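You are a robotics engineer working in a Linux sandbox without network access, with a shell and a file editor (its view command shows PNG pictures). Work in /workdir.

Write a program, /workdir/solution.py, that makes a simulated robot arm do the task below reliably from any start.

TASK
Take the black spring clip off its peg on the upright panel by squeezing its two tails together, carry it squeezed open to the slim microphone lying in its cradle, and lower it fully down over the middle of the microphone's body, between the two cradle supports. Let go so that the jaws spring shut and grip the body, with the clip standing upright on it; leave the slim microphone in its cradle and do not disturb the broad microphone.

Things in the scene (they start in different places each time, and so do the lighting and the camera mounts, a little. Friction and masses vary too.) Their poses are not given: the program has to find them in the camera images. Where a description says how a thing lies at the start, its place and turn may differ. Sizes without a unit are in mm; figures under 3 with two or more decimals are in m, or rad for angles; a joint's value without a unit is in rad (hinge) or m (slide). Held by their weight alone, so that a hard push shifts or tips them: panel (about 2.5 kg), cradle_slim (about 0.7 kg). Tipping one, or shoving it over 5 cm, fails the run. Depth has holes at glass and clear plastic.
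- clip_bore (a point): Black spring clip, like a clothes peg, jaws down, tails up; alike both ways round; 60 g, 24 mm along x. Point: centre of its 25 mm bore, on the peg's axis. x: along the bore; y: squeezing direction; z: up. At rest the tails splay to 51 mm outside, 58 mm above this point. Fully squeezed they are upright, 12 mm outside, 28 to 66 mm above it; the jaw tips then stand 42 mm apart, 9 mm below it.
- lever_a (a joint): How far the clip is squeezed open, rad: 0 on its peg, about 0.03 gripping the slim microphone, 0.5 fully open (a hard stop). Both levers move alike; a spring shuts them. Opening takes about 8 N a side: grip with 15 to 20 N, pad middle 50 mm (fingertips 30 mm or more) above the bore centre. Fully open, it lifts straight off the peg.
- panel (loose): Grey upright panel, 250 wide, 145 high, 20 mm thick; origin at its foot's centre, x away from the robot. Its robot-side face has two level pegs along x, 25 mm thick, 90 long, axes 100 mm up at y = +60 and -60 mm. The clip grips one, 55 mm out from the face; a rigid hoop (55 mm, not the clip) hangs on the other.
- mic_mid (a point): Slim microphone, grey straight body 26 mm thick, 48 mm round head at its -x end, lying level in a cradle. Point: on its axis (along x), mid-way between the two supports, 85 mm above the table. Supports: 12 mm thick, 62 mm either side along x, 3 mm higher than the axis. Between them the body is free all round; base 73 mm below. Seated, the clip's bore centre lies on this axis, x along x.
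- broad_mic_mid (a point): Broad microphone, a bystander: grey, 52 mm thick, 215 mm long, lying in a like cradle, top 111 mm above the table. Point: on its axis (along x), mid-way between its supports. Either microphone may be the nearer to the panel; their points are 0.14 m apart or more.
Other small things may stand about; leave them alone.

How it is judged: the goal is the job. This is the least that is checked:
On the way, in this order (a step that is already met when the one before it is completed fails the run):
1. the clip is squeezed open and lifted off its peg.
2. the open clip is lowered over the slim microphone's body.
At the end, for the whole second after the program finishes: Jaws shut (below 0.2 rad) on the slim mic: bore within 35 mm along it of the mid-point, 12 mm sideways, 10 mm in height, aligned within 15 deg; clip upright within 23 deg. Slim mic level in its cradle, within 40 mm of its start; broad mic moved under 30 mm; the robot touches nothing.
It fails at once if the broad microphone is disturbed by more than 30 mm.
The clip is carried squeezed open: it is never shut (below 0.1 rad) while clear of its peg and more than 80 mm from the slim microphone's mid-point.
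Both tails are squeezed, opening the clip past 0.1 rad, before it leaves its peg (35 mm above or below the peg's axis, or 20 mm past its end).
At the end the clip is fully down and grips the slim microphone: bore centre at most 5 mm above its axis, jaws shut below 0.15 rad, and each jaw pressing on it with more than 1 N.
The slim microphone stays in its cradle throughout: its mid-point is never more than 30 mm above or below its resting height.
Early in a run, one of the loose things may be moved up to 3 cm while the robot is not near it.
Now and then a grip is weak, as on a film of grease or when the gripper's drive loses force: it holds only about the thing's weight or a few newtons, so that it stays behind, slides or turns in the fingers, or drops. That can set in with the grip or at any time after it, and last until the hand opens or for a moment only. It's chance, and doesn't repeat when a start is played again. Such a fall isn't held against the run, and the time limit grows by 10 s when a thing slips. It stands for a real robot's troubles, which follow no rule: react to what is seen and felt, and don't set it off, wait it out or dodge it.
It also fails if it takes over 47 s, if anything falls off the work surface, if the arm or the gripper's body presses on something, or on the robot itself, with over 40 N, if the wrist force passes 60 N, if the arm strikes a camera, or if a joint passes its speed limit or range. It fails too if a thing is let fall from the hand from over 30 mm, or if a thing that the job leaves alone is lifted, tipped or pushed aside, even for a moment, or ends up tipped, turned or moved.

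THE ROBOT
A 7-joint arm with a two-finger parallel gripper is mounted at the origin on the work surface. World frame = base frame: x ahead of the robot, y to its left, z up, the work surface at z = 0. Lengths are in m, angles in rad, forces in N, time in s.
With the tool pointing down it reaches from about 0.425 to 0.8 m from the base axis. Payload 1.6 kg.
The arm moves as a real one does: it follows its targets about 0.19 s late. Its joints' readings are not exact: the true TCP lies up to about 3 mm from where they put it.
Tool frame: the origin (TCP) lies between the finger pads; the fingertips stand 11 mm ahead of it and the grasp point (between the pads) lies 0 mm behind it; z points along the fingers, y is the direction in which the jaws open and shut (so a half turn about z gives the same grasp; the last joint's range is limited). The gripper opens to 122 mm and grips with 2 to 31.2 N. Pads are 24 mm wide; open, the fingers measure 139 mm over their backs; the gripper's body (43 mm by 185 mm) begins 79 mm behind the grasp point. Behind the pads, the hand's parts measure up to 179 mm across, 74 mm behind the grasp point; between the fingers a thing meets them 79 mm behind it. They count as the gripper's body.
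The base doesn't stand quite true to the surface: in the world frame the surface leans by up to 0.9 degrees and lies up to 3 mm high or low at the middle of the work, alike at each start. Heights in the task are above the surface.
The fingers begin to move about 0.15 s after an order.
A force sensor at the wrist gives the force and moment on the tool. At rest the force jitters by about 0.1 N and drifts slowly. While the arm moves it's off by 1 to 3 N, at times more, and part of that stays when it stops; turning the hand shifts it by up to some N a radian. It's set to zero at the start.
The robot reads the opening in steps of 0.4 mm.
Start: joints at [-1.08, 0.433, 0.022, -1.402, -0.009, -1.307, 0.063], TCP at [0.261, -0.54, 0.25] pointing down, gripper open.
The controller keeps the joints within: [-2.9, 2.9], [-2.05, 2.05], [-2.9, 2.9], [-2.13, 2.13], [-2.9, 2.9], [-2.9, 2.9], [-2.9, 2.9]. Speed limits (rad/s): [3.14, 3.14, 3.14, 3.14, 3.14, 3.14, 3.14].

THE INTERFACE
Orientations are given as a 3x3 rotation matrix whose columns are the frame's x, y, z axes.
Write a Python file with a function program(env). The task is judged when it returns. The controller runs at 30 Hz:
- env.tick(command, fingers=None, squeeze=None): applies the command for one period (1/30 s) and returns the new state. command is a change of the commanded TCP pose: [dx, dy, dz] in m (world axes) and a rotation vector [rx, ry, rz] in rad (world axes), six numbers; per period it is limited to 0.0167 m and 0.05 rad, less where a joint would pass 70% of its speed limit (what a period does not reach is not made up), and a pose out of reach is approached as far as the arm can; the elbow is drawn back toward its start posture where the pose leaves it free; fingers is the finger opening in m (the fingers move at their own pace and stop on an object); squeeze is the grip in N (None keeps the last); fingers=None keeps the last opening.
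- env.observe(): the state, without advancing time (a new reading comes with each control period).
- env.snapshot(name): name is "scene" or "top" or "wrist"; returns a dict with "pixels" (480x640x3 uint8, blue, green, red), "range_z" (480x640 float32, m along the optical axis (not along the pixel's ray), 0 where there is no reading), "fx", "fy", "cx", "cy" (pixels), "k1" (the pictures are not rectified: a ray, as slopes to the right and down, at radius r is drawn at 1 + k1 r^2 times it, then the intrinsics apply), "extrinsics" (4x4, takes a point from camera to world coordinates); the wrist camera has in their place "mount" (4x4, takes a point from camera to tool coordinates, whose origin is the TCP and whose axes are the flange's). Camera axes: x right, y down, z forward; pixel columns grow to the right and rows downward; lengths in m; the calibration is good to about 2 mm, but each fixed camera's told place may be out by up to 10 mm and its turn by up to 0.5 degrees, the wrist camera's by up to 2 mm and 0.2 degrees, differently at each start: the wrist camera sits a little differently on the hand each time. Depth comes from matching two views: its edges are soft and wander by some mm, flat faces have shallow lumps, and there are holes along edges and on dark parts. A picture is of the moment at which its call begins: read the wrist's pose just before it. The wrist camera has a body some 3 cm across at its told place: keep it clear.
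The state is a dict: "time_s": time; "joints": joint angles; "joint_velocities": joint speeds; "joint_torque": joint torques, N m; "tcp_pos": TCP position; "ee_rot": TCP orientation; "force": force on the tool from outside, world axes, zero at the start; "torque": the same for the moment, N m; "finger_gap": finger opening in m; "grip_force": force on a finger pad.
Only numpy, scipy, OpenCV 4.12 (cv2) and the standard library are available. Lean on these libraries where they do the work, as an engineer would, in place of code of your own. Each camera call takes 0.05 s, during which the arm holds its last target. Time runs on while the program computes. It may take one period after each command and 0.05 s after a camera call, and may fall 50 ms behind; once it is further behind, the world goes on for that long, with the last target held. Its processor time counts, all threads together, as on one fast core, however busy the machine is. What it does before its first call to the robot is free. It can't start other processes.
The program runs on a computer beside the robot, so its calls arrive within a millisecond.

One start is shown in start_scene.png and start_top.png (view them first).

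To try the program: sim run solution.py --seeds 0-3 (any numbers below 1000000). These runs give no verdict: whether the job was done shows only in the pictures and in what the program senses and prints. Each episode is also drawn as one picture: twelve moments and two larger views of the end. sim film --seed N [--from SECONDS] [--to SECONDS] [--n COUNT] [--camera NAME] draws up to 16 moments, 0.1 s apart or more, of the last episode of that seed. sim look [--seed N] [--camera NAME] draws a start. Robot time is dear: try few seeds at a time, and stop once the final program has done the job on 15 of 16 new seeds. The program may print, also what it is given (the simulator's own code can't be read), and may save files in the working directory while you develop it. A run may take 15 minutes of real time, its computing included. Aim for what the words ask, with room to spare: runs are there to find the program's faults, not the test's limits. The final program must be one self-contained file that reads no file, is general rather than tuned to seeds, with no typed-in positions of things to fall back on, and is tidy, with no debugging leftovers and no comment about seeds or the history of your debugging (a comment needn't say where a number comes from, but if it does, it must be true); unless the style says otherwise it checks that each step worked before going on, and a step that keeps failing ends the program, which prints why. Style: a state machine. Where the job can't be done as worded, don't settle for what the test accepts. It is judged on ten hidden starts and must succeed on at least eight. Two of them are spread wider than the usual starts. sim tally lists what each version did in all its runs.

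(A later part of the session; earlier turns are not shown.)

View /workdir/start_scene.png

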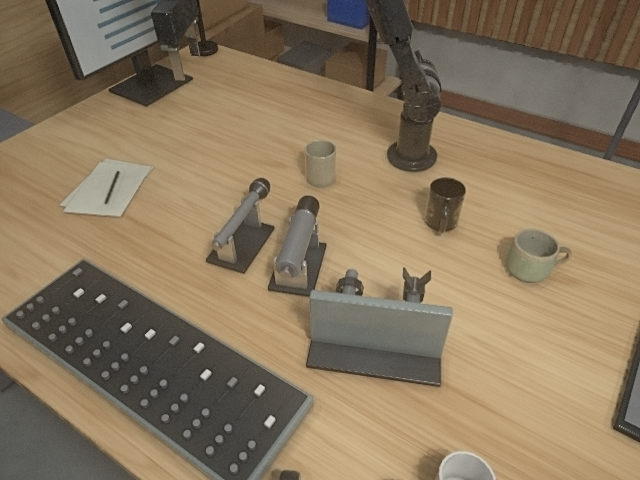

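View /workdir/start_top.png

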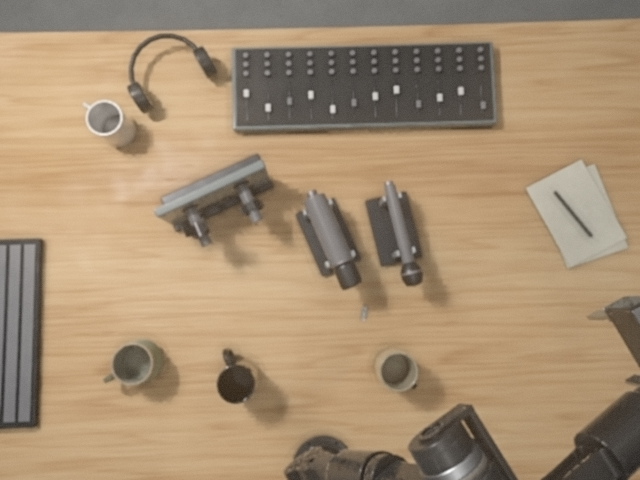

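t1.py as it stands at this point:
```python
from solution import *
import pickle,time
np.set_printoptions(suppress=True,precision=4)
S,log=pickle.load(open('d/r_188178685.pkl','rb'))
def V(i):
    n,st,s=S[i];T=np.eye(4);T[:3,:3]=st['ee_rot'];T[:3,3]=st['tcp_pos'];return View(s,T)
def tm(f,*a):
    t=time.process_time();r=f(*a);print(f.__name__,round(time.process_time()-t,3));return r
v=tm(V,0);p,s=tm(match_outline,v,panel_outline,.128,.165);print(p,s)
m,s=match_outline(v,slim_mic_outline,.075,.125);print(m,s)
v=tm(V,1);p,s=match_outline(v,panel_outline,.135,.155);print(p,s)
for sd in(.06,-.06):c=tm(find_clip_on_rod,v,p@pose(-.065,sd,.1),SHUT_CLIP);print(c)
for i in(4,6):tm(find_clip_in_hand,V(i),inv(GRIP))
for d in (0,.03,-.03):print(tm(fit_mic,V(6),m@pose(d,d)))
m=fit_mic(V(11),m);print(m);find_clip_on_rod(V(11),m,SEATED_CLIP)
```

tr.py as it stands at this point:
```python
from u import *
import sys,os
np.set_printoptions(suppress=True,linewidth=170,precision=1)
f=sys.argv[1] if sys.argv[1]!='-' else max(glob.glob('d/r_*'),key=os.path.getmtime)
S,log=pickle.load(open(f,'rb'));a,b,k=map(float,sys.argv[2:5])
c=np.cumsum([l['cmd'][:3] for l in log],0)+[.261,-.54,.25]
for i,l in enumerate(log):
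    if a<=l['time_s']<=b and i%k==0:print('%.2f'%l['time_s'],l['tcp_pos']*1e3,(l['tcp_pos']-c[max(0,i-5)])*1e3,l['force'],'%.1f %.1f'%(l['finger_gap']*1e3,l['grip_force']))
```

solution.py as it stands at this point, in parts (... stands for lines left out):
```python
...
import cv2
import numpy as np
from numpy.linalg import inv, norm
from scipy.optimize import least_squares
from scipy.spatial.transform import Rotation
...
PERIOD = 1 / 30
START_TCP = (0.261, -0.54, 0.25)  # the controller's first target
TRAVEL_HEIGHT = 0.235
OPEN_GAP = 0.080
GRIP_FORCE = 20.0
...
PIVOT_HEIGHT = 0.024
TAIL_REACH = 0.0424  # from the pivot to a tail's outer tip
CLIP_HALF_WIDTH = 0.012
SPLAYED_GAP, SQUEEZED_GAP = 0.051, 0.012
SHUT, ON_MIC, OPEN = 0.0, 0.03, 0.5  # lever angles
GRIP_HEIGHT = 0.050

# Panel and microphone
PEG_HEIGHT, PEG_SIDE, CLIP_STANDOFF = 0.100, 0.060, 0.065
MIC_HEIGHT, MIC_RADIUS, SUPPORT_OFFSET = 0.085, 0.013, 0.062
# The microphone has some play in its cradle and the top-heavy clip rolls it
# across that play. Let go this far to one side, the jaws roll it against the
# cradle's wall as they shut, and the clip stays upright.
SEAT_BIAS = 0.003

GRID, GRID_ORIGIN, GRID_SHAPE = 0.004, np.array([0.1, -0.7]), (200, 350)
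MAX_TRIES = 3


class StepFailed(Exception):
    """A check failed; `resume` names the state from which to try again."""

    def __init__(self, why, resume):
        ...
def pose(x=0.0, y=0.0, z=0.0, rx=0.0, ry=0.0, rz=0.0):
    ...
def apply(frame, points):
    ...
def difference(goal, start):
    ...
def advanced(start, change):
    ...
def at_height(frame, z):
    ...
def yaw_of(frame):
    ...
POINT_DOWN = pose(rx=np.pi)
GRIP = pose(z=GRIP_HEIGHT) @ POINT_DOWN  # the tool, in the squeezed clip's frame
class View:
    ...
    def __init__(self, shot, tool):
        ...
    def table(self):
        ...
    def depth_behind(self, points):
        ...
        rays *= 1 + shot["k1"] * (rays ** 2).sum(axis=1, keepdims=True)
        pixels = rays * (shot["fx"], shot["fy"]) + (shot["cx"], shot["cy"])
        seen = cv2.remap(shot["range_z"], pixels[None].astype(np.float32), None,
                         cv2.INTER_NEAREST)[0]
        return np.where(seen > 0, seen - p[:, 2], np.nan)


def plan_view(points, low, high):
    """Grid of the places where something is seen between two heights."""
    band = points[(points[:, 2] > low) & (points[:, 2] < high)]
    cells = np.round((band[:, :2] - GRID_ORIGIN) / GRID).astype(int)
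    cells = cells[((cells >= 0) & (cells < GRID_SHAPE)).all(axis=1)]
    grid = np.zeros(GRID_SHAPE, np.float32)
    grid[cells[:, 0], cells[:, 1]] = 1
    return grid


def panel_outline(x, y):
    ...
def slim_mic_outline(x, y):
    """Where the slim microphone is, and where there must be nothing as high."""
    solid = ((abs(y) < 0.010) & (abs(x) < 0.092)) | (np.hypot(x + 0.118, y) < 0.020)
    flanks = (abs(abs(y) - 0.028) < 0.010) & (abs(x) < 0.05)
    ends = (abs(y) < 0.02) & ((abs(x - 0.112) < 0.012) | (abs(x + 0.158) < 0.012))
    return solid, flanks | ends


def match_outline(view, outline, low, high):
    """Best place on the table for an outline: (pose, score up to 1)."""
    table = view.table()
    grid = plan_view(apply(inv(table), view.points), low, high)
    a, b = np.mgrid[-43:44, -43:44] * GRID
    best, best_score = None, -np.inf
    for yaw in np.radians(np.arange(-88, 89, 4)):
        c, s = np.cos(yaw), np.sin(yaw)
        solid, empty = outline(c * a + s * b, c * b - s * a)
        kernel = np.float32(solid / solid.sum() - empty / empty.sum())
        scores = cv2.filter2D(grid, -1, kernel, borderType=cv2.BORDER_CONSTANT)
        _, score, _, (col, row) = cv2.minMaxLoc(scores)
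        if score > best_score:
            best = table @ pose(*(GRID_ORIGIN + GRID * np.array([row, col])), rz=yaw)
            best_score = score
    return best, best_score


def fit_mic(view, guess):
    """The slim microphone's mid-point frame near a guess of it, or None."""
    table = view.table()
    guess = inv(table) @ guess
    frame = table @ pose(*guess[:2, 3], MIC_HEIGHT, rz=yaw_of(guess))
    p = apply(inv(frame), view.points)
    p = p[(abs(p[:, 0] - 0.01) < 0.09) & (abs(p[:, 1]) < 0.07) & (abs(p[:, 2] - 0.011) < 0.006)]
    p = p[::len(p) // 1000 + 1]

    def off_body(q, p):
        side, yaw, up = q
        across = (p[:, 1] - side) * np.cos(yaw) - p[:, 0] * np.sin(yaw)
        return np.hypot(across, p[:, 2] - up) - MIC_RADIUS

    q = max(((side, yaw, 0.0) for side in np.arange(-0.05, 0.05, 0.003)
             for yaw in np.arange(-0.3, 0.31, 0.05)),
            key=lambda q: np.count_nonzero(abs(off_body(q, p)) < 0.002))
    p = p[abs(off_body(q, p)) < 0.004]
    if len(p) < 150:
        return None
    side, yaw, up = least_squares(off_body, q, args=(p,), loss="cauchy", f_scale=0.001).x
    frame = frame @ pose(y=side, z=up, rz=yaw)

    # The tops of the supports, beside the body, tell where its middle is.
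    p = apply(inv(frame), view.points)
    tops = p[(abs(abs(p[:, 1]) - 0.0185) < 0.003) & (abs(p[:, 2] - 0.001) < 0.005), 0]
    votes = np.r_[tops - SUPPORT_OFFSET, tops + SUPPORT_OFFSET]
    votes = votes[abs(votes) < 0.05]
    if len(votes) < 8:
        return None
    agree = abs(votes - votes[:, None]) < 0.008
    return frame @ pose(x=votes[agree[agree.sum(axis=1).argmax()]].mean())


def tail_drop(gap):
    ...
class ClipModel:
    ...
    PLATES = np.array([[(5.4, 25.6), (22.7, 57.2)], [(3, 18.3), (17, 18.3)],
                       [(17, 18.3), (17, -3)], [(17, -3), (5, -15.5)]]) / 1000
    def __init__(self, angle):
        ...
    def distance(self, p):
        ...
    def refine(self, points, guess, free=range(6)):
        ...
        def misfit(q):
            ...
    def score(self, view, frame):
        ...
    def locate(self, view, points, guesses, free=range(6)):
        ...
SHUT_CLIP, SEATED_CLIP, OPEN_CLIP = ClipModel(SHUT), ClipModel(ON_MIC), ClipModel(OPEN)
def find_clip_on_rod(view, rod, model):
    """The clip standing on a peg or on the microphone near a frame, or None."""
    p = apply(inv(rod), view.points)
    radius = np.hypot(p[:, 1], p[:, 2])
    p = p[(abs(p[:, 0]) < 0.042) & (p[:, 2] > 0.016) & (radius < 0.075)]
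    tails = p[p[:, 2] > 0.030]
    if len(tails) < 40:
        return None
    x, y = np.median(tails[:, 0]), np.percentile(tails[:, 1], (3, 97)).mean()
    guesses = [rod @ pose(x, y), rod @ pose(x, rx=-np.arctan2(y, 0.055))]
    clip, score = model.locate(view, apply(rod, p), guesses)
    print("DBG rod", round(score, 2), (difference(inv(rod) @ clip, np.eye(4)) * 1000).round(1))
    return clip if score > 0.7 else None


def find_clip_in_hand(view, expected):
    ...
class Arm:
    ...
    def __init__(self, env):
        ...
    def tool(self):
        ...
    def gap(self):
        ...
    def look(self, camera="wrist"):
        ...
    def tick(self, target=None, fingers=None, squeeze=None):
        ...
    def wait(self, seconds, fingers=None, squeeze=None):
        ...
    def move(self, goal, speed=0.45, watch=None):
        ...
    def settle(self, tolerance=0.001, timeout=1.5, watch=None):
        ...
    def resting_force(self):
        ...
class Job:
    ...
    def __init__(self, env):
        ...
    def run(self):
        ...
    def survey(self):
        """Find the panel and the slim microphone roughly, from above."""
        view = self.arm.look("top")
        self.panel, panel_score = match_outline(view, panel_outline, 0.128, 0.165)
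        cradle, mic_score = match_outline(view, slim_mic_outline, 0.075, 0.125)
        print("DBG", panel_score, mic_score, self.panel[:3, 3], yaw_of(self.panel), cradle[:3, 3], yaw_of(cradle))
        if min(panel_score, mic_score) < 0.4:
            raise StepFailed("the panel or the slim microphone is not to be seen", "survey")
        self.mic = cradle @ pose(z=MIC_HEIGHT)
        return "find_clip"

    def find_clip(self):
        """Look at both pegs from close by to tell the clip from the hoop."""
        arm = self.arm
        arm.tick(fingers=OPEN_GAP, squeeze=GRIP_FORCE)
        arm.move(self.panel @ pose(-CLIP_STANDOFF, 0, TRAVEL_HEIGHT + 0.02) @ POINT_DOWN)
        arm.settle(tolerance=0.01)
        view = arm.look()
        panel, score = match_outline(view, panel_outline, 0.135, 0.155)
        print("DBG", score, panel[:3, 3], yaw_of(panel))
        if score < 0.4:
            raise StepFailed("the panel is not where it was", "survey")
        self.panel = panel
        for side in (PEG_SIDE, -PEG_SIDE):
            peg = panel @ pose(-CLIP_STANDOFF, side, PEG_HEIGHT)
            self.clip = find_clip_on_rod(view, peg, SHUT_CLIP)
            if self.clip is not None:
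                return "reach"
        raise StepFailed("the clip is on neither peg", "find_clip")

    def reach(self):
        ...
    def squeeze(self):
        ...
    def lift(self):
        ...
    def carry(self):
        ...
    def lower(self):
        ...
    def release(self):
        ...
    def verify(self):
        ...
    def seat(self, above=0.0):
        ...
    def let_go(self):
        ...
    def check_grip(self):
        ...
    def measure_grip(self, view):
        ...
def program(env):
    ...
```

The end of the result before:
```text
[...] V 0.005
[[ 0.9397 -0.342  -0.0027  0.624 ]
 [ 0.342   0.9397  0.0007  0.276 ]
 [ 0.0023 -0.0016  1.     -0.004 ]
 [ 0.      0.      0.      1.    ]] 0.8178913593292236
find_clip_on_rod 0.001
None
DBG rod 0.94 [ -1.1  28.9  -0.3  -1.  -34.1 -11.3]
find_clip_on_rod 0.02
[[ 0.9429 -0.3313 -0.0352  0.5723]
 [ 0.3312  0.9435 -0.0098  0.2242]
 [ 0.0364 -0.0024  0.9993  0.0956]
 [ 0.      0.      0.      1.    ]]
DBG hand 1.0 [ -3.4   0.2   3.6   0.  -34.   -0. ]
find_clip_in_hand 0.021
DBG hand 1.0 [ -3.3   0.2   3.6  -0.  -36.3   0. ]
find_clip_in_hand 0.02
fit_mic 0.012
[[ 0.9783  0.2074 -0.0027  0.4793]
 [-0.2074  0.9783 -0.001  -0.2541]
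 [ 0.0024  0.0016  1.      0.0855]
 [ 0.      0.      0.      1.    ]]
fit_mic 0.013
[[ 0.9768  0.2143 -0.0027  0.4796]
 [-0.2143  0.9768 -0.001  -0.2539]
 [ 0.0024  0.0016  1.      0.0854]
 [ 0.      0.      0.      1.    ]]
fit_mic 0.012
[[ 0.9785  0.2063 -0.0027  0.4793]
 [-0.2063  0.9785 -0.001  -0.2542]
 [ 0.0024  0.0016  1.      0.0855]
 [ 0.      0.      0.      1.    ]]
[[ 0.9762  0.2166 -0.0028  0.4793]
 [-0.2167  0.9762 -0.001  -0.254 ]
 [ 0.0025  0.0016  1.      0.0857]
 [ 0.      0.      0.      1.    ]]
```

```bash
cd /workdir; python3 - <<'E'
s=open('solution.py').read()
a=s.index('def plan_view');b=s.index('def fit_mic')
s=s[:a]+'''def height_map(points):
    """Height of what is seen in each grid cell, with small holes closed."""
    cells = np.round((points[:, :2] - GRID_ORIGIN) / GRID).astype(int)
    inside = ((cells >= 0) & (cells < GRID_SHAPE)).all(axis=1)
    heights = np.zeros(GRID_SHAPE, np.float32)
    np.maximum.at(heights, tuple(cells[inside].T), np.float32(points[inside, 2]))
    return cv2.morphologyEx(heights, cv2.MORPH_CLOSE, np.ones((3, 3), np.uint8))


def panel_shape(x, y):
    """Heights of the panel's top, and the region in which they are compared."""
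    heights = PANEL_HEIGHT * ((abs(x) < 0.011) & (abs(y) < 0.125))
    return heights, (abs(x) < 0.035) & (abs(y) < 0.150)


def slim_mic_shape(x, y):
    """Heights of the slim microphone, and the region in which they are compared."""
    body = np.where(abs(x) < 0.096, MIC_RADIUS ** 2 - y ** 2, -1)
    bulge = np.maximum(body, 0.024 ** 2 - (x + 0.118) ** 2 - y ** 2)
    heights = np.where(bulge > 0, MIC_HEIGHT + np.sqrt(abs(bulge)), 0)
    return heights, (abs(y) < 0.035) & (x > -0.165) & (x < 0.120)


def match_shape(view, shape, low, high):
    """Best place on the table for a shape's part between two heights.

    Returns the pose and a score: 1 for a perfect match, 0 for the bare table.
    """
    table = view.table()
    points = apply(inv(table), view.points)
    points = points[(points[:, 2] > low) & (points[:, 2] < 0.18)]
    seen = np.clip((height_map(points) - low) / (high - low), 0, 1)
    a, b = np.mgrid[-43:44, -43:44] * GRID
    best, best_score = None, -np.inf
    for yaw in np.radians(np.arange(-88, 89, 4)):
        c, s = np.cos(yaw), np.sin(yaw)
        heights, region = shape(c * a + s * b, c * b - s * a)
        model = np.float32(np.clip((heights - low) / (high - low), 0, 1))
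        errors = cv2.matchTemplate(seen, model, cv2.TM_SQDIFF, mask=np.uint8(region))
        error, _, (col, row), _ = cv2.minMaxLoc(errors)
        score = 1 - error / np.sum(model ** 2)
        if score > best_score:
            centre = GRID_ORIGIN + GRID * (np.array([row, col]) + len(model) // 2)
            best, best_score = table @ pose(*centre, rz=yaw), score
    return best, best_score


'''+s[b:]
s=s.replace('match_outline(view, panel_outline, 0.128, 0.165)','match_shape(view, panel_shape, 0.115, 0.145)').replace('match_outline(view, panel_outline, 0.135, 0.155)','match_shape(view, panel_shape, 0.115, 0.145)').replace('match_outline(view, slim_mic_outline, 0.075, 0.125)','match_shape(view, slim_mic_shape, 0.060, 0.130)')
s=s.replace('PEG_HEIGHT, PEG_SIDE, CLIP_STANDOFF = 0.100,','PANEL_HEIGHT, PEG_HEIGHT, PEG_SIDE, CLIP_STANDOFF = 0.145, 0.100,')
s=s.replace('np.array([0.1, -0.7]), (200, 350)','np.array([0.05, -0.8]), (240, 400)')
s=s.replace('''rz=yaw)

    # The tops''','''rz=yaw)
    crest = np.linspace((0.03, 0, MIC_RADIUS), (0.045, 0, MIC_RADIUS), 20)
    if np.mean(abs(view.depth_behind(apply(frame, crest))) < 0.003) < 0.5 or abs(up) > 0.006:
        return None

    # The tops''')
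open('solution.py','w').write(s)
t=open('t1.py').read()
t=t.replace('match_outline','match_shape').replace('_outline','_shape').replace('.128,.165','.115,.145').replace('.135,.155','.115,.145').replace('.075,.125','.06,.13')
t+='''
print('broad',fit_mic(V(6),pose(.492,-.26,rz=-.2)))
v=V(0);v.points=v.points[norm(v.points[:,:2]-[.51,-.044],axis=1)>.14];print(tm(match_shape,v,slim_mic_shape,.06,.13))
import cv2
ims=[]
for i,M,g in((2,SHUT_CLIP,c),(4,OPEN_CLIP,V(4).tool@inv(GRIP)@pose(z=-.004)),(10,SEATED_CLIP,m@pose(rx=.2))):
    v=V(i);p=apply(inv(v.tool),v.points)
    k=(p[:,2]>.015) if i==4 else abs(p[:,1])<.034
    f=M.refine(v.points[k],g);q=apply(inv(f),v.points[k]);q=q[(abs(q[:,0])<.02)&(abs(q[:,1])<.04)&(abs(q[:,2]-.025)<.045)]
    im=np.full((900,1300,3),255,'u1');d=M.distance(q)
    col=cv2.applyColorMap(np.uint8(np.clip(128+d*40000,0,255))[None],cv2.COLORMAP_JET)[0]*.8
    for P,cc in zip(q,col):
        if abs(P[0])<.0125:cv2.circle(im,(int(400+P[1]*1e4),int(700-P[2]*1e4)),2,cc.tolist(),-1)
        cv2.circle(im,(int(1050+P[0]*1e4),int(700-P[2]*1e4)),2,cc.tolist(),-1)
    for P in M.samples:cv2.circle(im,(int(400+P[1]*1e4),int(700-P[2]*1e4)),20,(0,0,0),1)
    ims.append(im)
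cv2.imwrite('v.png',cv2.resize(np.vstack(ims),None,fx=.65,fy=.65,interpolation=cv2.INTER_AREA))
'''
open('t1.py','w').write(t)
E
OMP_NUM_THREADS=1 python3 t1.py
```

View /workdir/v.png

```text
V 0.049
match_shape 0.216
[[ 0.9397 -0.342  -0.0055  0.626 ]
 [ 0.342   0.9397 -0.001   0.296 ]
 [ 0.0055 -0.001   1.      0.0063]
 [ 0.      0.      0.      1.    ]] 0.687567
[[ 0.9975 -0.0698 -0.0055  0.542 ]
 [ 0.0698  0.9976 -0.001  -0.044 ]
 [ 0.0056  0.0006  1.      0.0055]
 [ 0.      0.      0.      1.    ]] 0.7083212
V 0.005
[[ 0.9397 -0.342  -0.0027  0.618 ]
 [ 0.342   0.9397  0.0007  0.292 ]
 [ 0.0023 -0.0016  1.     -0.0041]
 [ 0.      0.      0.      1.    ]] 0.75281554
find_clip_on_rod 0.001
None
DBG rod 0.97 [ -1.   11.8  -0.3  -0.1 -17.9 -19.6]
find_clip_on_rod 0.019
[[ 0.946  -0.3236 -0.0197  0.5722]
 [ 0.3235  0.9462 -0.0051  0.2242]
 [ 0.0203 -0.0015  0.9998  0.0956]
 [ 0.      0.      0.      1.    ]]
DBG hand 1.0 [ -3.4   0.2   3.6   0.  -34.   -0. ]
find_clip_in_hand 0.022
DBG hand 1.0 [ -3.3   0.2   3.6  -0.  -36.3   0. ]
find_clip_in_hand 0.021
fit_mic 0.014
[[ 0.9995 -0.0323 -0.0027  0.5292]
 [ 0.0323  0.9995 -0.001  -0.0458]
 [ 0.0027  0.0009  1.      0.0809]
 [ 0.      0.      0.      1.    ]]
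fit_mic 0.013
[[ 0.9995 -0.0314 -0.0027  0.5293]
 [ 0.0314  0.9995 -0.001  -0.0458]
 [ 0.0027  0.001   1.      0.0809]
 [ 0.      0.      0.      1.    ]]
fit_mic 0.012
[[ 0.9994 -0.0334 -0.0027  0.5293]
 [ 0.0334  0.9994 -0.001  -0.046 ]
 [ 0.0027  0.0009  1.      0.0809]
 [ 0.      0.      0.      1.    ]]
[[ 0.9996 -0.0277 -0.0028  0.5297]
 [ 0.0277  0.9996 -0.001  -0.0473]
 [ 0.0028  0.0009  1.      0.0809]
 [ 0.      0.      0.      1.    ]]
DBG rod 0.94 [ -1.4  -0.4   0.9 202.5  -9.8  -0.6]
broad None
match_shape 0.208
(array([[ 0.9781,  0.2079, -0.0054,  0.502 ],
       [-0.2079,  0.9781, -0.0009, -0.264 ],
       [ 0.0051,  0.0021,  1.    ,  0.005 ],
       [ 0.    ,  0.    ,  0.    ,  1.    ]]), np.float32(0.21116984))
```

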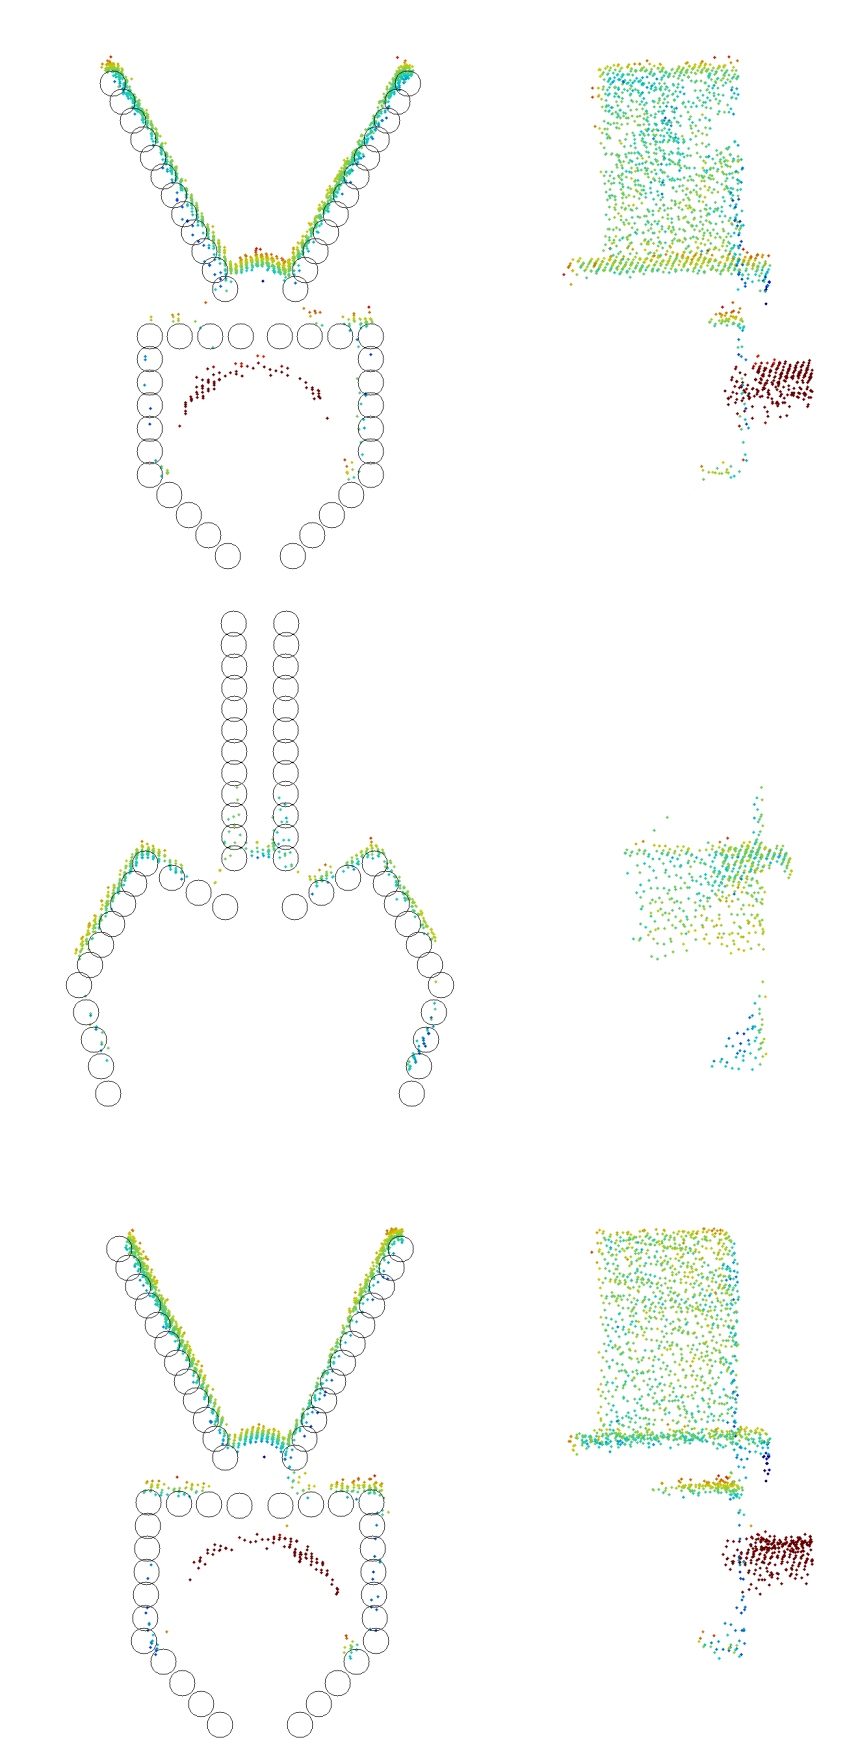

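```bash
cd /workdir; sed -i 's/clip, score = model.locate(view, apply(rod, p), guesses)/clip, score = model.locate(view, apply(rod, p), guesses, free=(0, 1, 2, 3, 5))/' solution.py
cat > go.sh <<'E'
cat solution.py rec.py > dev.py; sim run dev.py --seeds $1
E
time sh go.sh 1-4
```

```text
seed 1: ran (20.2 s, 0.6 s of it while the program computed)
  peaks (forces smoothed over 0.04 s; joint_speed as a share of its limit): {'wrist_N': 9.99, 'joint_speed': 0.33}
  printed:
      0.0 s  survey
    DBG 0.7060578 0.70650625 [ 0.4939911   0.28798673 -0.00060854] 0.2094239892774823 [ 0.57399815 -0.25600276 -0.00381794] 0.2792373744115325
      0.0 s  find_clip
    DBG settle 6 [ 0.5 -0.9 -0.5 -0.9 -0.5 -4.7]
    DBG 0.8135627 [ 0.50199805  0.2720016  -0.00518458] 0.20944523658202777
    DBG rod 0.96 [ -0.    3.   -0.1   6.6  -0.8 -45. ]
      4.2 s  reach
    DBG settle 32 [-0.4  1.2 -0.6  0.6  0.8 -0.8]
    DBG rod 0.97 [ 0.  -0.9  0.7 -9.8  0.  16.2]
    DBG settle 7 [ 0.5 -0.2 -0.2 -0.4 -0.4 -3.1]
      7.7 s  squeeze
      9.1 s  lift
    DBG hand 1.0 [  1.   -1.7  -1.2  -0.  -29.   -0. ]
     10.0 s  carry
    DBG settle 7 [-0.1  1.  -0.3  1.1  1.4 -1.1]
    DBG hand 1.0 [-0.  -0.1  0.   0.   7.1  0. ]
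    DBG mic [  2.7 -14.9  -0.3  -6.5   1.7  10.3]
     12.8 s  lower
    DBG settle 8 [ 0.2 -0.8 -0.1 -0.2 -0.4 -3.5]
    DBG settle 7 [ 0.5 -0.1 -0.2 -0.  -0.1 -3.5]
    DBG touch -0.00039999999999999845 [ 0.5  2.1  2.2 -2.  -1.2 -3.6]
     15.8 s  release
     17.6 s  verify
    DBG settle 8 [ 0.1 -0.2 -1.2  0.5  0.9 -4. ]
    DBG mic [ 0.8  2.   0.3 -0.5  0.1 -5. ]
    DBG rod 0.98 [  -0.7    0.     1.2 -258.6    1.4   10.6]
    Done: the clip stands on the slim microphone.
    d/r_188429148.pkl
seed 2: ran (19.32 s, 0.62 s of it while the program computed)
  peaks (forces smoothed over 0.04 s; joint_speed as a share of its limit): {'wrist_N': 10.63, 'joint_speed': 0.26}
  printed:
      0.0 s  survey
    DBG 0.7193982 0.7144547 [0.60596836 0.23999859 0.00432684] 0.2094478397452775 [ 0.58996981 -0.03600134  0.00404048] -2.2809845027324118e-06
      0.0 s  find_clip
    DBG settle 6 [ 0.5 -0.9 -0.6 -0.8  0.  -4.7]
    DBG 0.86392224 [ 0.59799558  0.22800443 -0.00363296] 0.20945046599968992
    DBG rod 0.94 [-0.1  5.  -0.5  4.5  0.  -5.5]
      4.2 s  reach
    DBG settle 28 [-1.2  2.5 -0.7  0.3  0.8  1.4]
    DBG rod 0.99 [ -0.1  -0.6   0.4 -10.9   0.  -39. ]
    DBG settle 6 [ 0.5  0.1 -0.1  0.3 -0.4 -4.8]
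      7.5 s  squeeze
      8.9 s  lift
    DBG hand 1.0 [  0.   -0.1  -1.1   0.  -11.1   0. ]
      9.8 s  carry
    DBG settle 10 [-0.2  0.7 -0.5  0.8  1.4 -2.5]
    DBG hand 1.0 [-0.2 -0.1  0.1 -0.  -4.4 -0. ]
    DBG mic [-17.6  -3.2  -7.9  -3.4   6.5 -54.8]
     12.0 s  lower
    DBG settle 8 [ 0.5 -0.7 -0.   0.4 -0.5 -5.7]
    DBG settle 7 [ 0.5 -0.2 -0.2  0.  -0.2 -3.8]
    DBG touch -9.999999999999853e-05 [ 0.7  2.9  1.6 -0.2 -0.7 -3.6]
     15.0 s  release
     16.7 s  verify
    DBG settle 8 [ 0.2  0.  -1.3  0.1  1.2 -3.3]
    DBG mic [2.  1.6 0.1 0.  0.4 7.3]
    DBG rod 0.98 [  -0.9   -0.4    1.1 -274.6    0.     4. ]
    Done: the clip stands on the slim microphone.
    d/r_188429691.pkl
seed 3: ran (19.47 s, 0.61 s of it while the program computed)
  peaks (forces smoothed over 0.04 s; joint_speed as a share of its limit): {'wrist_N': 10.05, 'joint_speed': 0.27}
  printed:
      0.0 s  survey
    DBG 0.6797735 0.71533597 [ 0.53799643  0.25200432 -0.00098868] 0.3490777519278694 [5.69991278e-01 1.05508030e-05 8.74685429e-04] 0.2792664998070543
      0.0 s  find_clip
    DBG settle 6 [ 0.5 -0.8 -0.5 -0.8 -0.3 -4.5]
    DBG 0.794372 [ 0.53399807  0.26400148 -0.0024053 ] 0.34907002964915945
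    DBG rod 0.91 [  0.4   1.2  -0.4   7.5  -0.  -37.5]
      4.1 s  reach
    DBG settle 26 [-0.4  0.6 -0.7 -0.1  1.  -1.7]
    DBG rod 0.99 [-0.1 -0.2 -0.2 -1.8 -0.   3.6]
    DBG settle 7 [ 0.3 -0.2 -0.3 -0.1  0.2 -3.5]
      7.5 s  squeeze
      8.9 s  lift
    DBG hand 1.0 [  1.4  -0.4  -1.    0.  -19.5  -0. ]
      9.8 s  carry
    DBG settle 10 [-0.1  0.4 -0.4  0.7  0.9 -3. ]
    DBG hand 1.0 [-0.1  0.  -0.   0.  -3.7  0. ]
    DBG mic [ -7.3   5.1  -3.1   6.2   3.3 -22.4]
     11.9 s  lower
    DBG settle 15 [ 0.5  1.1 -0.6  0.7  0.2 -2.2]
    DBG settle 7 [ 0.5 -0.1 -0.1  0.1 -0.3 -3.5]
    DBG touch -9.999999999999853e-05 [ 0.6  2.7  1.4 -0.3 -0.4 -3.4]
     15.1 s  release
     16.9 s  verify
    DBG settle 9 [ 0.2  0.6 -1.2 -0.1  1.1 -2.5]
    DBG mic [ 0.6  1.6  0.1 -0.1 -0.2  2.9]
    DBG rod 0.96 [-1.000e+00 -2.000e-01  8.000e-01 -2.695e+02 -0.000e+00  2.560e+01]
    Done: the clip stands on the slim microphone.
    d/r_188427892.pkl
seed 4: ran (19.78 s, 0.62 s of it while the program computed)
  peaks (forces smoothed over 0.04 s; joint_speed as a share of its limit): {'wrist_N': 12.16, 'joint_speed': 0.38}
  printed:
      0.0 s  survey
    DBG 0.6830639 0.7690527 [ 0.63399387  0.2600006  -0.00642544] -0.06981288954496258 [ 0.6059938  -0.09599939 -0.00639496] 0.4886968758555339
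      0.0 s  find_clip
    DBG settle 5 [ 0.5 -1.  -0.5 -0.8 -0.1 -4.8]
    DBG 0.816597 [ 0.64199741  0.27200181 -0.00153911] -0.06980940564757467
    DBG rod 0.98 [-2.  -2.4 -1.6  3.5 -0.2  6.6]
      4.3 s  reach
    DBG settle 33 [ 0.3 -0.3 -0.7 -0.2  0.6 -3.8]
    DBG rod 1.0 [  1.1  -0.3  -0.4  -2.9   0.  -43.1]
    DBG settle 6 [ 0.5  0.  -0.   0.1 -0.2 -4.3]
      7.8 s  squeeze
      9.2 s  lift
    DBG hand 1.0 [-0.7 -0.3 -1.   0.  -6.9  0. ]
     10.1 s  carry
    DBG settle 14 [ 0.4  0.7 -0.3  0.3  0.5 -1.8]
    DBG hand 1.0 [ -0.7  -0.    0.1  -0.  -19.7   0. ]
    DBG mic [ 2.3 -1.6  4.  -1.   2.  15.8]
     12.3 s  lower
    DBG settle 8 [ 0.6 -0.3  0.1 -0.  -0.4 -3.9]
    DBG settle 7 [ 0.5 -0.  -0.2  0.1 -0.2 -3.5]
    DBG touch -0.0009999999999999983 [ 0.4  2.4  0.6 -0.7 -0.3 -3.6]
     15.4 s  release
     17.2 s  verify
    DBG settle 8 [-0.2 -2.1 -1.2 -0.7  1.1 -7.1]
    DBG mic [-0.4  1.5 -0.3  0.1  0.1  1.3]
    DBG rod 0.97 [ 8.000e-01 -2.000e-01  7.000e-01 -2.713e+02 -0.000e+00 -1.460e+01]
    Done: the clip stands on the slim microphone.
    d/r_188428844.pkl
seed 1 drawn, picture: /workdir/pics/film_7_1.png
seed 2 drawn, picture: /workdir/pics/film_7_2.png
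seed 3 drawn, picture: /workdir/pics/film_7_3.png
seed 4 drawn, picture: /workdir/pics/film_7_4.png
4 run

real	0m24.825s
user	0m0.027s
sys	0m0.007s
```

```bash
cd /workdir; sim film --seed 2 --from 15.8 --to 17.4 --n 16 --camera wrist; python3 tr.py d/r_188429691.pkl 14.4 17.2 1;  python3 tr.py d/r_188429691.pkl 7.5 9.4 2
```

View /workdir/pics/film_7_2.png

```text
picture: /workdir/pics/part_1_2.png
14.41 [571.4 -36.4 134.7] [ 0.5 -0.1 -0.4] [0.  0.7 1.1] 11.7 20.0
14.44 [571.4 -36.4 134.6] [ 0.5 -0.1 -0.5] [0.  0.7 1.2] 11.7 20.0
14.47 [571.4 -36.4 134.6] [ 0.5 -0.1 -0.5] [-0.1  0.7  1.1] 11.7 20.0
14.51 [571.4 -36.4 134.5] [ 0.4 -0.1 -0.6] [-0.1  0.8  1. ] 11.7 20.0
14.54 [571.4 -36.3 134.5] [ 0.5 -0.1 -0.6] [-0.3  0.7  1. ] 11.7 20.0
14.57 [571.4 -36.3 134.4] [ 0.5 -0.1 -0.7] [-0.1  0.8  1.2] 11.7 20.0
14.61 [571.4 -36.3 134.3] [ 0.5 -0.1 -0.8] [-0.   0.8  1.2] 11.7 20.0
14.64 [571.4 -36.3 134.2] [ 0.5 -0.1 -0.6] [-0.1  1.   1.2] 11.7 20.0
14.68 [571.4 -36.3 134.1] [ 0.5 -0.1 -0.4] [-0.   0.9  1.1] 11.7 20.0
14.71 [571.5 -36.3 134. ] [ 0.5 -0.1 -0.3] [0.  0.9 1.2] 11.7 20.0
14.74 [571.5 -36.3 133.7] [ 0.6 -0.  -0.2] [0.  0.8 1.3] 11.7 20.0
14.78 [571.5 -36.3 133.4] [ 0.5 -0.1 -0.3] [-0.2  0.9  1.2] 11.7 20.0
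14.81 [571.4 -36.3 133. ] [ 0.4 -0.  -0.4] [-0.1  0.8  1. ] 11.7 20.0
14.84 [571.4 -36.3 132.7] [ 0.4 -0.1 -0.4] [-0.2  0.7  0.9] 11.7 20.0
14.88 [571.4 -36.2 132.3] [ 0.5  0.  -0.4] [-0.1  0.7  1. ] 11.7 20.0
14.91 [571.4 -36.3 132.1] [ 0.5 -0.  -0.4] [-0.3  0.7  1.2] 11.7 20.0
14.94 [571.4 -36.3 131.8] [ 0.5 -0.  -0.4] [-0.3  0.6  1.8] 11.7 20.0
14.97 [571.5 -36.3 131.8] [ 0.5 -0.1 -0.1] [-0.6  0.6  2.4] 11.7 20.0
15.01 [571.6 -36.4 131.7] [ 0.6 -0.2  0.2] [-0.6  0.8  3.2] 11.7 20.0
15.04 [571.6 -36.5 131.6] [ 0.6 -0.3  0.4] [-0.9  0.7  4.3] 11.7 20.0
15.07 [571.6 -36.6 131.6] [ 0.7 -0.4  0.7] [-1.   0.8  4.8] 11.7 20.0
15.11 [571.8 -36.7 131.6] [ 0.9 -0.4  1. ] [-1.3  1.   5.5] 11.7 20.0
15.14 [571.9 -36.8 131.6] [ 1.  -0.5  1.3] [-1.1  0.9  6.1] 11.7 20.0
15.18 [571.9 -36.8 131.6] [ 1.  -0.5  1.5] [-1.4  1.   6.3] 11.7 20.0
15.21 [572.  -36.8 131.6] [ 1.1 -0.5  1.5] [-1.1  1.2  5.7] 12.0 7.2
15.24 [572.3 -36.8 131.4] [ 1.3 -0.5  1.4] [-1.   0.9  5.9] 12.8 6.2
15.28 [572.4 -36.8 131.3] [ 1.4 -0.5  1.4] [-1.   0.8  5.7] 13.9 6.0
15.31 [572.4 -36.7 131.1] [ 1.5 -0.5  1.4] [-0.8  0.8  5.6] 15.4 5.5
15.34 [572.6 -36.7 131. ] [ 1.6 -0.5  1.4] [-0.6  0.9  5.6] 16.5 5.0
15.38 [572.6 -36.7 130.8] [ 1.6 -0.5  1.3] [-0.7  1.   5.4] 17.7 4.9
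15.41 [572.6 -36.7 130.7] [ 1.7 -0.4  1.3] [-0.5  0.7  5.6] 19.2 4.8
15.44 [572.6 -36.7 130.5] [ 1.7 -0.4  1.3] [-0.4  0.9  5.5] 20.3 4.8
15.47 [572.7 -36.7 130.3] [ 1.7 -0.5  1.3] [-0.7  0.7  5.6] 21.8 4.8
15.51 [572.6 -36.7 130.1] [ 1.7 -0.4  1.3] [-0.7  1.   5.5] 22.9 4.7
15.54 [572.6 -36.7 129.9] [ 1.7 -0.4  1.3] [-0.7  0.8  5.3] 24.1 4.7
15.57 [572.6 -36.7 129.7] [ 1.7 -0.5  1.3] [-0.7  0.9  5.5] 25.6 4.7
15.61 [572.6 -36.7 129.5] [ 1.7 -0.4  1.3] [-0.6  0.8  5.5] 26.7 4.7
15.64 [572.7 -36.7 129.3] [ 1.7 -0.5  1.3] [-0.5  0.8  5.4] 28.2 4.6
15.68 [572.7 -36.7 129.1] [ 1.7 -0.5  1.3] [-0.4  1.   5.2] 29.3 4.6
15.71 [572.6 -36.7 128.8] [ 1.7 -0.4  1.3] [-0.4  0.8  5.3] 30.8 4.6
15.74 [572.7 -36.7 128.5] [ 1.7 -0.4  1.3] [-0.4  0.9  5.3] 32.0 4.6
15.78 [572.7 -36.7 128.2] [ 1.7 -0.4  1.2] [-0.4  0.9  5.2] 33.1 4.5
15.81 [572.7 -36.7 127.9] [ 1.7 -0.4  1.2] [-0.5  1.   5.2] 34.6 4.5
15.84 [572.6 -36.7 127.6] [ 1.7 -0.4  1.2] [-0.5  0.8  5.2] 35.7 4.5
15.88 [572.6 -36.7 127.3] [ 1.7 -0.5  1.2] [-0.6  0.9  5.1] 37.2 4.5
15.91 [572.7 -36.7 127. ] [ 1.7 -0.4  1.2] [-0.3  1.1  5.1] 38.4 4.4
15.94 [572.6 -36.9 126.6] [ 1.7 -0.7  1.2] [-0.   0.6  5.1] 39.9 3.9
15.97 [572.6 -37.4 126.2] [ 1.6 -1.1  1.2] [-0.2 -0.1  4.8] 41.0 3.7
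16.01 [572.5 -38.1 125.8] [ 1.5 -1.8  1.2] [-0.4 -0.2  5.2] 42.5 3.7
16.04 [572.4 -39.  125.5] [ 1.4 -2.7  1.2] [-0.4 -0.4  5.3] 43.6 3.9
16.07 [572.4 -39.5 125. ] [ 1.4 -3.2  1.1] [-0.4  0.1  5. ] 44.7 3.7
16.11 [572.5 -39.8 124.6] [ 1.5 -3.5  1.2] [-0.8 -0.   5.1] 46.2 3.0
16.14 [572.5 -38.9 123.9] [ 1.6 -2.7  0.9] [-0.8 -0.5  2.5] 47.4 0.0
16.18 [572.2 -37.5 122.5] [ 1.2 -1.3 -0.1] [-0.4  0.6  1.1] 48.9 0.0
16.21 [571.5 -36.5 121.4] [ 0.5 -0.2 -0.7] [0.2 0.8 0.8] 50.0 0.0
16.24 [570.8 -35.7 121. ] [-0.2  0.6 -0.9] [-0.1  0.2  1.6] 51.1 0.0
16.27 [570.8 -35.  121. ] [-0.2  1.3 -0.9] [-0.1  0.7  1.4] 52.6 0.0
16.31 [571.1 -34.6 121. ] [ 0.1  1.7 -0.9] [0.3 0.7 2.1] 53.8 0.0
16.34 [571.4 -34.1 120.9] [ 0.4  2.2 -1. ] [0.3 0.7 1.8] 55.3 0.0
16.38 [571.4 -33.7 120.9] [ 0.4  2.6 -1. ] [0.  0.6 1.5] 56.0 0.0
16.41 [571.3 -33.5 120.9] [ 0.3  2.8 -1. ] [0.1 0.6 1.5] 56.4 0.0
16.44 [571.2 -33.3 120.9] [ 0.2  3.  -1. ] [-0.1  0.8  1.4] 56.8 0.0
16.48 [571.2 -33.2 120.9] [ 0.2  3.1 -1. ] [-0.1  0.7  1.4] 56.8 0.0
16.51 [571.2 -33.2 120.9] [ 0.2  3.  -1.1] [-0.   0.8  1.7] 56.8 0.0
16.54 [571.2 -33.4 120.9] [ 0.2  2.9 -1. ] [-0.2  0.5  1.6] 57.2 0.0
16.57 [571.3 -33.6 121. ] [ 0.3  2.7 -1. ] [0.  0.6 1.6] 57.9 0.0
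16.61 [571.3 -33.9 120.9] [ 0.3  2.4 -1. ] [-0.1  0.9  1.5] 61.3 0.0
16.64 [571.3 -34.3 120.9] [ 0.3  2.  -1. ] [-0.2  0.7  1.5] 66.2 0.0
16.68 [571.2 -34.8 120.9] [ 0.2  1.5 -1. ] [-0.4  0.7  1.5] 72.2 0.0
16.71 [571.3 -35.1 121. ] [ 0.3  1.2 -1. ] [-0.2  0.6  1.5] 76.0 0.0
16.74 [571.2 -35.4 120.9] [ 0.2  0.9 -1. ] [-0.2  0.6  1.8] 78.2 0.0
16.77 [571.2 -35.7 120.9] [ 0.2  0.6 -1. ] [-0.3  0.6  1.5] 79.0 0.0
16.81 [571.2 -35.9 120.9] [ 0.2  0.4 -1. ] [-0.1  0.5  1.5] 79.3 0.0
16.84 [571.3 -36.  120.9] [ 0.3  0.3 -1. ] [-0.2  0.6  1.6] 79.7 0.0
16.88 [571.3 -36.1 120.9] [ 0.3  0.2 -1. ] [-0.2  0.5  1.7] 79.7 0.0
16.91 [571.2 -36.2 120.9] [ 0.2  0.  -1.1] [-0.   0.6  1.9] 80.1 0.0
16.94 [571.3 -36.4 120.9] [ 0.3 -0.1 -1.1] [-0.1  0.7  1.7] 80.1 0.0
16.98 [571.1 -36.4 120.9] [ 0.1 -0.1 -1.3] [0.2 0.6 1.6] 80.1 0.0
17.01 [570.5 -36.5 120.9] [-0.5 -0.2 -1.8] [0.5 0.6 1.5] 80.1 0.0
17.04 [569.5 -36.5 120.9] [-1.5 -0.2 -2.8] [0.2 0.8 1.6] 80.1 0.0
17.07 [568.3 -36.6 120.9] [-2.7 -0.2 -4.2] [0.2 1.1 1.2] 80.1 0.0
17.11 [567.6 -36.6 121.6] [-3.4 -0.1 -5.4] [-0.2  1.2  0.5] 80.1 0.0
17.14 [567.5 -36.7 123.6] [-3.5 -0.2 -6. ] [-0.6  1.   0.5] 80.1 0.0
17.18 [567.9 -36.8 126.8] [-3.1 -0.2 -5.9] [-1.1  0.2  0.9] 80.1 0.0
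7.54 [520.6 278.5 138.5] [ 0.5  0.1 -0.1] [-0.3  1.   1.6] 80.1 0.0
7.61 [520.4 278.4 138.3] [ 0.3  0.  -0.3] [-0.1  0.9  2. ] 80.1 0.0
7.67 [520.3 278.3 138. ] [ 0.2 -0.1 -0.5] [-0.2  0.8  1.7] 80.1 0.0
7.74 [520.1 278.2 137.9] [ 0.  -0.2 -0.7] [-0.3  0.9  1.5] 75.6 0.0
7.81 [519.9 278.  137.7] [-0.2 -0.4 -0.9] [-0.4  0.9  1.6] 65.0 0.0
7.88 [519.7 277.9 137.5] [-0.4 -0.5 -1.1] [-0.4  0.8  1.6] 57.9 0.0
7.94 [519.5 277.8 137.5] [-0.6 -0.6 -1.1] [-0.3  0.8  1.5] 53.4 0.0
8.01 [519.4 277.9 137.7] [-0.7 -0.6 -1.7] [-0.6  1.1  5.1] 49.6 4.6
8.07 [519.4 277.8 138.9] [-0.7 -0.6 -1.6] [-0.8  1.2  5.9] 46.2 5.1
8.14 [519.4 277.8 140.1] [-0.7 -0.6 -1.5] [-0.6  1.1  6.2] 42.9 5.1
8.21 [519.5 277.8 141.1] [-0.6 -0.7 -1.4] [-1.   0.9  6.9] 39.1 5.4
8.28 [519.6 277.8 141.9] [-0.4 -0.7 -1.4] [-1.4  0.6  8.2] 35.7 5.7
8.34 [519.8 277.7 142.7] [-0.2 -0.8 -1.4] [-1.5  0.6  9.2] 32.3 5.9
8.41 [520.  277.6 143.5] [-0.1 -0.8 -1.3] [-1.5  0.4 10. ] 28.6 6.0
8.47 [520.1 277.5 144.1] [ 0.  -1.  -1.2] [-1.5 -0.  10.7] 25.2 6.0
8.54 [520.4 277.8 144.6] [ 0.3 -0.7 -1.2] [-1.3  0.8 10.7] 21.8 6.0
8.61 [520.5 278.1 144.9] [ 0.4 -0.4 -1.3] [-1.2  0.6  9.9] 18.0 5.9
8.68 [520.5 278.5 145.2] [ 0.4  0.  -1.4] [-0.9  1.1  9.9] 14.7 6.6
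8.74 [520.5 278.7 145.5] [ 0.5  0.2 -1.2] [-0.6  0.9  9.7] 11.7 20.0
8.81 [520.6 278.7 145.5] [ 0.5  0.2 -1.2] [-0.4  0.6  8.5] 11.7 20.0
8.88 [520.5 278.7 145.5] [ 0.5  0.2 -1.2] [-0.3  0.8  8.5] 11.7 20.0
8.94 [520.5 278.7 145.5] [ 0.5  0.2 -1.1] [-0.4  0.9  8.1] 11.7 20.0
9.01 [520.5 278.7 145.5] [ 0.5  0.2 -1.1] [-0.4  0.9  7.7] 11.7 20.0
9.07 [520.5 278.7 145.5] [ 0.5  0.2 -1.1] [-0.4  0.8  7.3] 11.7 20.0
9.14 [520.5 278.7 145.5] [ 0.5  0.2 -1.2] [-0.1  0.7  6.1] 11.7 20.0
9.21 [520.6 278.7 145.6] [ 0.5  0.2 -2.1] [-0.   0.6  3.7] 11.7 20.0
9.28 [519.3 278.2 145.9] [-0.7 -0.3 -4.9] [ 0.1  0.9 -0.2] 11.7 20.0
9.34 [517.4 276.7 149.8] [-2.6 -1.8 -6.9] [-0.   1.1  0.4] 11.7 20.0
```

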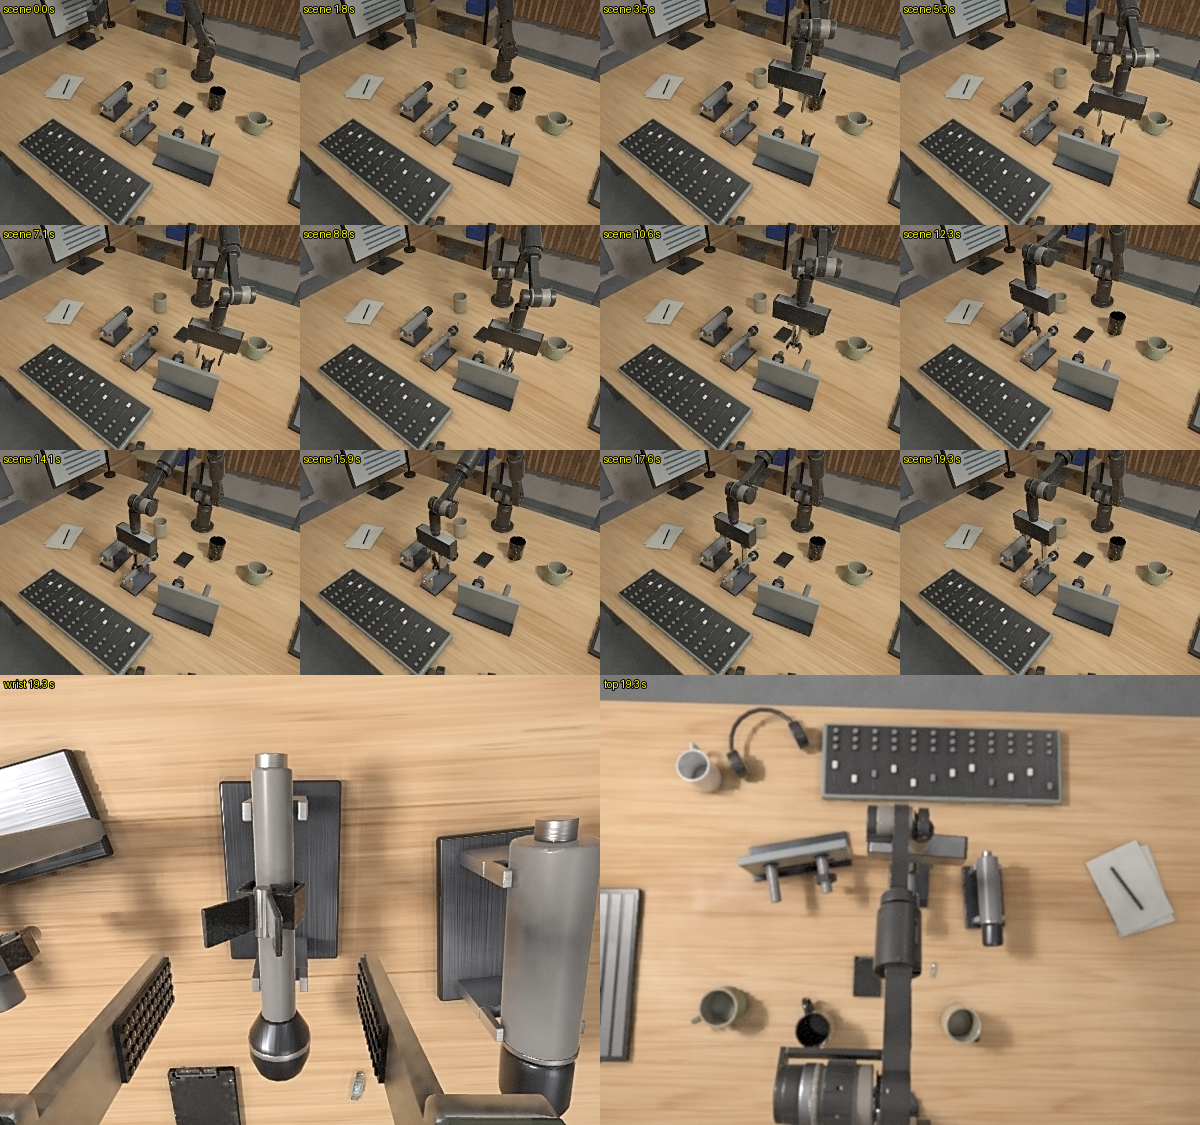

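View /workdir/pics/part_1_2.png

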